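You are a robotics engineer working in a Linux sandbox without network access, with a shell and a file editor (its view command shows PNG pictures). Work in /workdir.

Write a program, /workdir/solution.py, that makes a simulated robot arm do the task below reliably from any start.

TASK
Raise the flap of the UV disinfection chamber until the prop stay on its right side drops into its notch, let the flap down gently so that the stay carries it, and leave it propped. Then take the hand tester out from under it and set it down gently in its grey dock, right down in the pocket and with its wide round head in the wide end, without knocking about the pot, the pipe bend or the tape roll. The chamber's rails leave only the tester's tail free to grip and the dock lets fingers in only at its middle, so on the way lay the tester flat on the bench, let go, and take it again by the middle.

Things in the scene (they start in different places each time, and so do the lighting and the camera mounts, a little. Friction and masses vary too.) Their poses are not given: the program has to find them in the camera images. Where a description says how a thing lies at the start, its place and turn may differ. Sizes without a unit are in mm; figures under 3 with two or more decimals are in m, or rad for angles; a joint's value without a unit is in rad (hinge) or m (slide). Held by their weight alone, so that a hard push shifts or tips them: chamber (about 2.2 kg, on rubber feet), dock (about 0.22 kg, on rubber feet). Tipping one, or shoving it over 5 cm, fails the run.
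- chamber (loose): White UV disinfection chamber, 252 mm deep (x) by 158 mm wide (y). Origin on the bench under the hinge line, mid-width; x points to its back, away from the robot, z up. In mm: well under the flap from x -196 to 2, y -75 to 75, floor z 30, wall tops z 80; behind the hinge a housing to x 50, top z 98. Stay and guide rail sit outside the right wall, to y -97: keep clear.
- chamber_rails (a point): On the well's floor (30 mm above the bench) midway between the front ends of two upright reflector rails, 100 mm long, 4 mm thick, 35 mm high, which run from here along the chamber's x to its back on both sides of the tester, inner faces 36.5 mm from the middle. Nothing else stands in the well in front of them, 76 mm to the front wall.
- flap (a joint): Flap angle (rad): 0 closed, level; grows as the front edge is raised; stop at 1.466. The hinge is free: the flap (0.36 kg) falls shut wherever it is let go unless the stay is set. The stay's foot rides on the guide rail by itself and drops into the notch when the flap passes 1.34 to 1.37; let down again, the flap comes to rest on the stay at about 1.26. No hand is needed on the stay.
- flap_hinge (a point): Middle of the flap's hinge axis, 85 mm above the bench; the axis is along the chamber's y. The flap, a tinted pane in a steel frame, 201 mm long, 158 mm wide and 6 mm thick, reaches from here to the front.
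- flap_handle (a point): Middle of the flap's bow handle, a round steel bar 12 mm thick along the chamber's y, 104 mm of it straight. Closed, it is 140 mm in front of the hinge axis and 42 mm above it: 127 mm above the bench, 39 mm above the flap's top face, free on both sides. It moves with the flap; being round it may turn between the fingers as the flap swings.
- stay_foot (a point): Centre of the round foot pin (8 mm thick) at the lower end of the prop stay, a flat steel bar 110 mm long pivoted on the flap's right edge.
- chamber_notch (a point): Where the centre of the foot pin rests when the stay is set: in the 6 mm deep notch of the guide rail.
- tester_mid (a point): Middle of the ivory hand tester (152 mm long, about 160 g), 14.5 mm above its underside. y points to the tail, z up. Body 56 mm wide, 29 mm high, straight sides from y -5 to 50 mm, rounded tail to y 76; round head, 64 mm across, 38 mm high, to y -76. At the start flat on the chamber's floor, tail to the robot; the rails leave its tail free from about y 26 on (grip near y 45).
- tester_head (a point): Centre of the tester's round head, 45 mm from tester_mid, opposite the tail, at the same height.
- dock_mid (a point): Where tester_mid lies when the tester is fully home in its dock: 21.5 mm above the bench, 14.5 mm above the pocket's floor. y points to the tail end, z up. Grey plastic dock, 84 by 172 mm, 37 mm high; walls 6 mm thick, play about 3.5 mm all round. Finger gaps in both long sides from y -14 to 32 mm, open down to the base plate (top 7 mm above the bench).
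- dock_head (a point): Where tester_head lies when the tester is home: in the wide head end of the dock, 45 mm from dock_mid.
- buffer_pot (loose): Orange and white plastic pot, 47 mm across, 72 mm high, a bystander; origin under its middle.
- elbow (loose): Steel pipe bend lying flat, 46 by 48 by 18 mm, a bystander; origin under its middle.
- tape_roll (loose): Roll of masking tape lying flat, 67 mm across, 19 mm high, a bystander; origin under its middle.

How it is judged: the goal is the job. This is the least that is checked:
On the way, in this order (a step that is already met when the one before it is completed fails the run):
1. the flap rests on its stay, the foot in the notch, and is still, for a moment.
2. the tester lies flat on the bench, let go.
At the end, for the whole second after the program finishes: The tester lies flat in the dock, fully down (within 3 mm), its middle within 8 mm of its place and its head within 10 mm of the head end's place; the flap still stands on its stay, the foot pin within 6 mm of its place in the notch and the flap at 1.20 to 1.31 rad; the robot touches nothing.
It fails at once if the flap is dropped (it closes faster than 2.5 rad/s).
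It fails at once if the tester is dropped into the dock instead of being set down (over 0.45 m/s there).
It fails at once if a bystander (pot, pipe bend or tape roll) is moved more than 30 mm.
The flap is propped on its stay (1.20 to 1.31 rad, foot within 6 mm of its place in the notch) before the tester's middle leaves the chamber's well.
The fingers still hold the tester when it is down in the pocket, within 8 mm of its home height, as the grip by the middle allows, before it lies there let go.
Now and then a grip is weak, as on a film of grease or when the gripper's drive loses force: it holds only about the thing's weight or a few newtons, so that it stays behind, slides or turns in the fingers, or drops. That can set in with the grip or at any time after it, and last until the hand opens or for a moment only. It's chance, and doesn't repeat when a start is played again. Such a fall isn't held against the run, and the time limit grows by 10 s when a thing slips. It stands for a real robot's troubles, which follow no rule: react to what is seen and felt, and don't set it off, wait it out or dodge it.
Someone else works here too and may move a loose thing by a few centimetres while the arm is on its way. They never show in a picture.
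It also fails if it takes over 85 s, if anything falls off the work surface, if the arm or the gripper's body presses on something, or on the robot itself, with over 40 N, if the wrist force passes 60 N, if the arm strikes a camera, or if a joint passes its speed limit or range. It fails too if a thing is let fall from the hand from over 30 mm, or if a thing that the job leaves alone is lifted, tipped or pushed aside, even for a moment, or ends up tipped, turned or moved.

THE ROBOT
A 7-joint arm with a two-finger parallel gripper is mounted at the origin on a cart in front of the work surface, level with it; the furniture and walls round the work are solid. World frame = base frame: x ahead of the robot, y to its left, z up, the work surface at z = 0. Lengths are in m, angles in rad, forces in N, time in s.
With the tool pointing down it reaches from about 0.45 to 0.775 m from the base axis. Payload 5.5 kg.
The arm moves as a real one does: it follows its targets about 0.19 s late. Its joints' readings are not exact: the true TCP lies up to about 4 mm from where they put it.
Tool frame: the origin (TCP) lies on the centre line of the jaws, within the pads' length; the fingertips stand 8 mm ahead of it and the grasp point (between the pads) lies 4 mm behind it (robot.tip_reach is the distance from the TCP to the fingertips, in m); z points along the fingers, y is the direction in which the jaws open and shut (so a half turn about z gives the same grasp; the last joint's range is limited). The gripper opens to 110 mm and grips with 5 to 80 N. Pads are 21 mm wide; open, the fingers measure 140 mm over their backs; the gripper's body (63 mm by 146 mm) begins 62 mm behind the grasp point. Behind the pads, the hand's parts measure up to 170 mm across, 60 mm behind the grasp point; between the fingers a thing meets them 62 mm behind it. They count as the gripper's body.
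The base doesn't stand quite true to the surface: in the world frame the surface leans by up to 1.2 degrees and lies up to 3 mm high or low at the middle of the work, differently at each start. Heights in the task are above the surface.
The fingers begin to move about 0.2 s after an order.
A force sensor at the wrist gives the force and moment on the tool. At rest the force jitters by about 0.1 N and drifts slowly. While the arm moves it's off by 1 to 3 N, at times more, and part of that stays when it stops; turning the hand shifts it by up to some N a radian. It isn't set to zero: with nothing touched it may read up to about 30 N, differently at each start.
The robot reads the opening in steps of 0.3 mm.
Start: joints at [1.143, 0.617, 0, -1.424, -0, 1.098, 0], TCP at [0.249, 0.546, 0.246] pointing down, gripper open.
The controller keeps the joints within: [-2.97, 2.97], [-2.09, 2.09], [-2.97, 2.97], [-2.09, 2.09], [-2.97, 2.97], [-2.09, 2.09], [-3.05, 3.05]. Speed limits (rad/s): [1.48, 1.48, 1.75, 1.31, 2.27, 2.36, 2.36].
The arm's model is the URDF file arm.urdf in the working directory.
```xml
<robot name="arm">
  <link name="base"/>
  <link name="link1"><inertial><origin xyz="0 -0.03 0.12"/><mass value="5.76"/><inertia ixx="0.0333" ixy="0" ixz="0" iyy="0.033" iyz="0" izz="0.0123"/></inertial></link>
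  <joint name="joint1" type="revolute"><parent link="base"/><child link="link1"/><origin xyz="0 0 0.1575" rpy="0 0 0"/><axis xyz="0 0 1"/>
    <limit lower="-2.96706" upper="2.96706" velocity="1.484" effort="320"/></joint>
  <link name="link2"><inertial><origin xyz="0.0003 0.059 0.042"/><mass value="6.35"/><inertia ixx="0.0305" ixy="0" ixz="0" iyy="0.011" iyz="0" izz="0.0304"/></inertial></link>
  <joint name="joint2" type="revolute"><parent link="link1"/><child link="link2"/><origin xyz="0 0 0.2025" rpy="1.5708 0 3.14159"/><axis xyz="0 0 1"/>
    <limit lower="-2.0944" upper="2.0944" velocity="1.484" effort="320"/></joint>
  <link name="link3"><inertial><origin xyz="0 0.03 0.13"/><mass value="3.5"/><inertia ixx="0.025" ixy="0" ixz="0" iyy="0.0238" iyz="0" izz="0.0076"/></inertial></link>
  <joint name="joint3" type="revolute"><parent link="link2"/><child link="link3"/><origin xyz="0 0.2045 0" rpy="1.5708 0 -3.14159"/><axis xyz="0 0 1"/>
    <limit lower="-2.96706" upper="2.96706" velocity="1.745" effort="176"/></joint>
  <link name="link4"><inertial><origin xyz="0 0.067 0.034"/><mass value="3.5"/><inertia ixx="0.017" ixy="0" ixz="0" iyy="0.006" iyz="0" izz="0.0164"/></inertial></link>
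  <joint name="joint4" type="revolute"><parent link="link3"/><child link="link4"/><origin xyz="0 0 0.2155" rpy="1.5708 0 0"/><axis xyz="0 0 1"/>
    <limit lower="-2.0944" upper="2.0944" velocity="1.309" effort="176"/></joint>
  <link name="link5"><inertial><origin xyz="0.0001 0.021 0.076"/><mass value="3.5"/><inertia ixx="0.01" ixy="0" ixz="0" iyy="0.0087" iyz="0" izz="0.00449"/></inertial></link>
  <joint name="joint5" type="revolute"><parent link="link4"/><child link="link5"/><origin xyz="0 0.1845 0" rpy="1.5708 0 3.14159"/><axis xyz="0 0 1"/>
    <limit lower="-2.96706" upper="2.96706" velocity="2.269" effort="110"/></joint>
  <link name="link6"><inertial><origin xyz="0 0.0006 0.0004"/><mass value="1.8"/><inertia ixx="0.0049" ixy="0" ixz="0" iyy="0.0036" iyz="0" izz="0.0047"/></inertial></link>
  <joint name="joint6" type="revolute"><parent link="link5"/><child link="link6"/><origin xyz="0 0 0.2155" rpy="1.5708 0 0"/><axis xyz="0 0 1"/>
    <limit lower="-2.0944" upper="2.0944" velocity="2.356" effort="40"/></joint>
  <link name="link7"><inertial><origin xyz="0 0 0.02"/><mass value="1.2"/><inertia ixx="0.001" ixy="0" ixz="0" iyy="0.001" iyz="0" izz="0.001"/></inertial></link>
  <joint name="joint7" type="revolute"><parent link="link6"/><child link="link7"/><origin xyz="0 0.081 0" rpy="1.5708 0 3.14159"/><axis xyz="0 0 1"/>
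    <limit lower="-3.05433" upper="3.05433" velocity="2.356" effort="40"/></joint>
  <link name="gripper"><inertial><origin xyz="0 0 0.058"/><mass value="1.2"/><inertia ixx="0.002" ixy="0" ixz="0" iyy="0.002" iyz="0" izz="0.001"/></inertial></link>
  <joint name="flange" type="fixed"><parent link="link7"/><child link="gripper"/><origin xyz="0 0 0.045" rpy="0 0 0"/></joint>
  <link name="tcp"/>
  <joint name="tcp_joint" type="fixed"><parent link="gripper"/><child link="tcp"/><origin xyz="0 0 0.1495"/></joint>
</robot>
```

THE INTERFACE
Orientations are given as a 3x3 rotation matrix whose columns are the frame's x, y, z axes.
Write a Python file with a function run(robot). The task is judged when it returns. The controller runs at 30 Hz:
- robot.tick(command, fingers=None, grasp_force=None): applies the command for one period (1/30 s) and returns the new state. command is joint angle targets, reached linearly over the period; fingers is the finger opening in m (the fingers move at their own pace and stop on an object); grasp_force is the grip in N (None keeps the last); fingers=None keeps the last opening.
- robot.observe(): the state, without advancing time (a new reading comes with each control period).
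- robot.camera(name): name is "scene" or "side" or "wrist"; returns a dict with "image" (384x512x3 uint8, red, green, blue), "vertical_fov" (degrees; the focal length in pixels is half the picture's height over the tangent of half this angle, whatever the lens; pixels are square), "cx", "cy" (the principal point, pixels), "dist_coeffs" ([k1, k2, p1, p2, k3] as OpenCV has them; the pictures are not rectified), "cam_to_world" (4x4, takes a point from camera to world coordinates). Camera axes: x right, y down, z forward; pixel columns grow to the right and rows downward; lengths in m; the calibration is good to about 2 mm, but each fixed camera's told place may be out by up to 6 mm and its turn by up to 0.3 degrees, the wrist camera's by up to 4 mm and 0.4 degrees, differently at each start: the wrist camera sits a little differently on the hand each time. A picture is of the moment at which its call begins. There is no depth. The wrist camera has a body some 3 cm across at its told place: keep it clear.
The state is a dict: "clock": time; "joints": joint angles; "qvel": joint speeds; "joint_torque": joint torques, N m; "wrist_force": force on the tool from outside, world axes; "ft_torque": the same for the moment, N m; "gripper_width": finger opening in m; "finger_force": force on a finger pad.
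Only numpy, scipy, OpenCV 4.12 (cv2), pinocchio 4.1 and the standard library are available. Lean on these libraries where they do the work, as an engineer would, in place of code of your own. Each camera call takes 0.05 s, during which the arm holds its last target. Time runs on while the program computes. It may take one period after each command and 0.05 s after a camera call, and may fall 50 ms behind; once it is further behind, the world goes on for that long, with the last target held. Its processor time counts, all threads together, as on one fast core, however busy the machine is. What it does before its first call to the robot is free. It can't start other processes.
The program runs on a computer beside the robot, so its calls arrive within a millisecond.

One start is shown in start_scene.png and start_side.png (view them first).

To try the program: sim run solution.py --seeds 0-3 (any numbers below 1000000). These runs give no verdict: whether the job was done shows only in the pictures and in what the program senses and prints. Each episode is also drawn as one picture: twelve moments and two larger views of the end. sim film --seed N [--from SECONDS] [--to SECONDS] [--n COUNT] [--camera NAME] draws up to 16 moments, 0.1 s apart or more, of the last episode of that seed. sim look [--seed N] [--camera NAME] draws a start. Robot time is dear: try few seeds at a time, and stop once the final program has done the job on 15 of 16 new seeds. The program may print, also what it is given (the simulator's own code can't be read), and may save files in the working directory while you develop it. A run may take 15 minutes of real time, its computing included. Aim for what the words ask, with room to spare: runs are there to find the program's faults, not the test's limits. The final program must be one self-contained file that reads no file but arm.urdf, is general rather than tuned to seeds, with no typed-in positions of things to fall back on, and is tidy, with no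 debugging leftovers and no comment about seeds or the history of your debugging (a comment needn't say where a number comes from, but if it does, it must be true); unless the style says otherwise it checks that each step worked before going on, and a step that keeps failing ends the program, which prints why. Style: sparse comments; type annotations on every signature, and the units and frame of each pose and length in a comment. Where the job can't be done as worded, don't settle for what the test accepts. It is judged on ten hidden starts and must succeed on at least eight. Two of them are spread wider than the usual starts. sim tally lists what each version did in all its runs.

View /workdir/start_scene.png

View /workdir/start_side.png

```bash
cd /workdir; ls -la; sim --help; sim run --help; sim look --help; sim film --help; nproc; python3 -V; python3 -c "import matplotlib"
```

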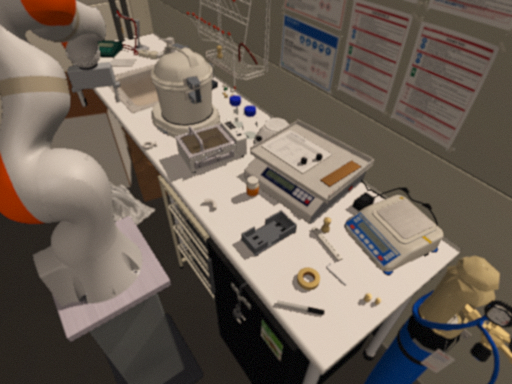

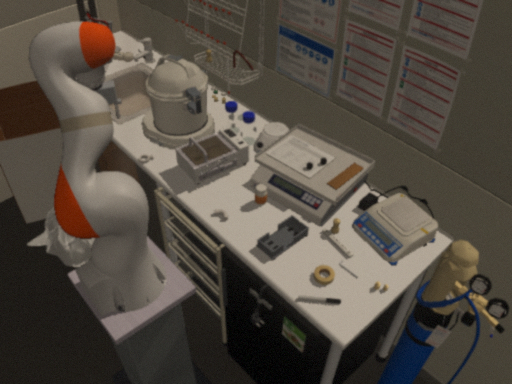

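```text
total 648
drwxr-xr-x  3 agent agent   4096 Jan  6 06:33 .
drwxr-xr-x 23 root  root    4096 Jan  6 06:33 ..
-rw-r--r--  1 agent agent   3287 Jan  1  1970 arm.urdf
drwxr-xr-x  2 agent agent   4096 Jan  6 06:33 pics
-rw-r--r--  1 agent agent 321174 Jan  1  1970 start_scene.png
-rw-r--r--  1 agent agent 321976 Jan  1  1970 start_side.png
usage: sim [-h] {run,look,film,tally} ...

positional arguments:
  {run,look,film,tally}

options:
  -h, --help            show this help message and exit
usage: sim run [-h] [--seeds SEEDS] [--film] program

positional arguments:
  program

options:
  -h, --help     show this help message and exit
  --seeds SEEDS
  --film
usage: sim look [-h] [--seed SEED] [--camera CAMERA]

options:
  -h, --help       show this help message and exit
  --seed SEED
  --camera CAMERA
usage: sim film [-h] [--seed SEED] [--from START] [--to STOP] [--n N]
                [--camera CAMERA]

options:
  -h, --help       show this help message and exit
  --seed SEED
  --from START
  --to STOP
  --n N
  --camera CAMERA
4
Python 3.13.15
Traceback (most recent call last):
  File "<string>", line 1, in <module>
    import matplotlib
ModuleNotFoundError: No module named 'matplotlib'
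```

```bash
cd /workdir; cat arm.urdf | head -5; for s in 0 1 2 3 4 5; do sim look --seed $s; done; sim look --seed 0 --camera wrist; ls pics; sim tally
```

```text
<robot name="arm">
  <link name="base"/>
  <link name="link1"><inertial><origin xyz="0 -0.03 0.12"/><mass value="5.76"/><inertia ixx="0.0333" ixy="0" ixz="0" iyy="0.033" iyz="0" izz="0.0123"/></inertial></link>
  <joint name="joint1" type="revolute"><parent link="base"/><child link="link1"/><origin xyz="0 0 0.1575" rpy="0 0 0"/><axis xyz="0 0 1"/>
    <limit lower="-2.96706" upper="2.96706" velocity="1.484" effort="320"/></joint>
picture: /workdir/pics/look_1.png
picture: /workdir/pics/look_2.png
picture: /workdir/pics/look_3.png
picture: /workdir/pics/look_4.png
picture: /workdir/pics/look_5.png
picture: /workdir/pics/look_6.png
picture: /workdir/pics/look_7.png
look_1.png
look_2.png
look_3.png
look_4.png
look_5.png
look_6.png
look_7.png
no runs yet
```

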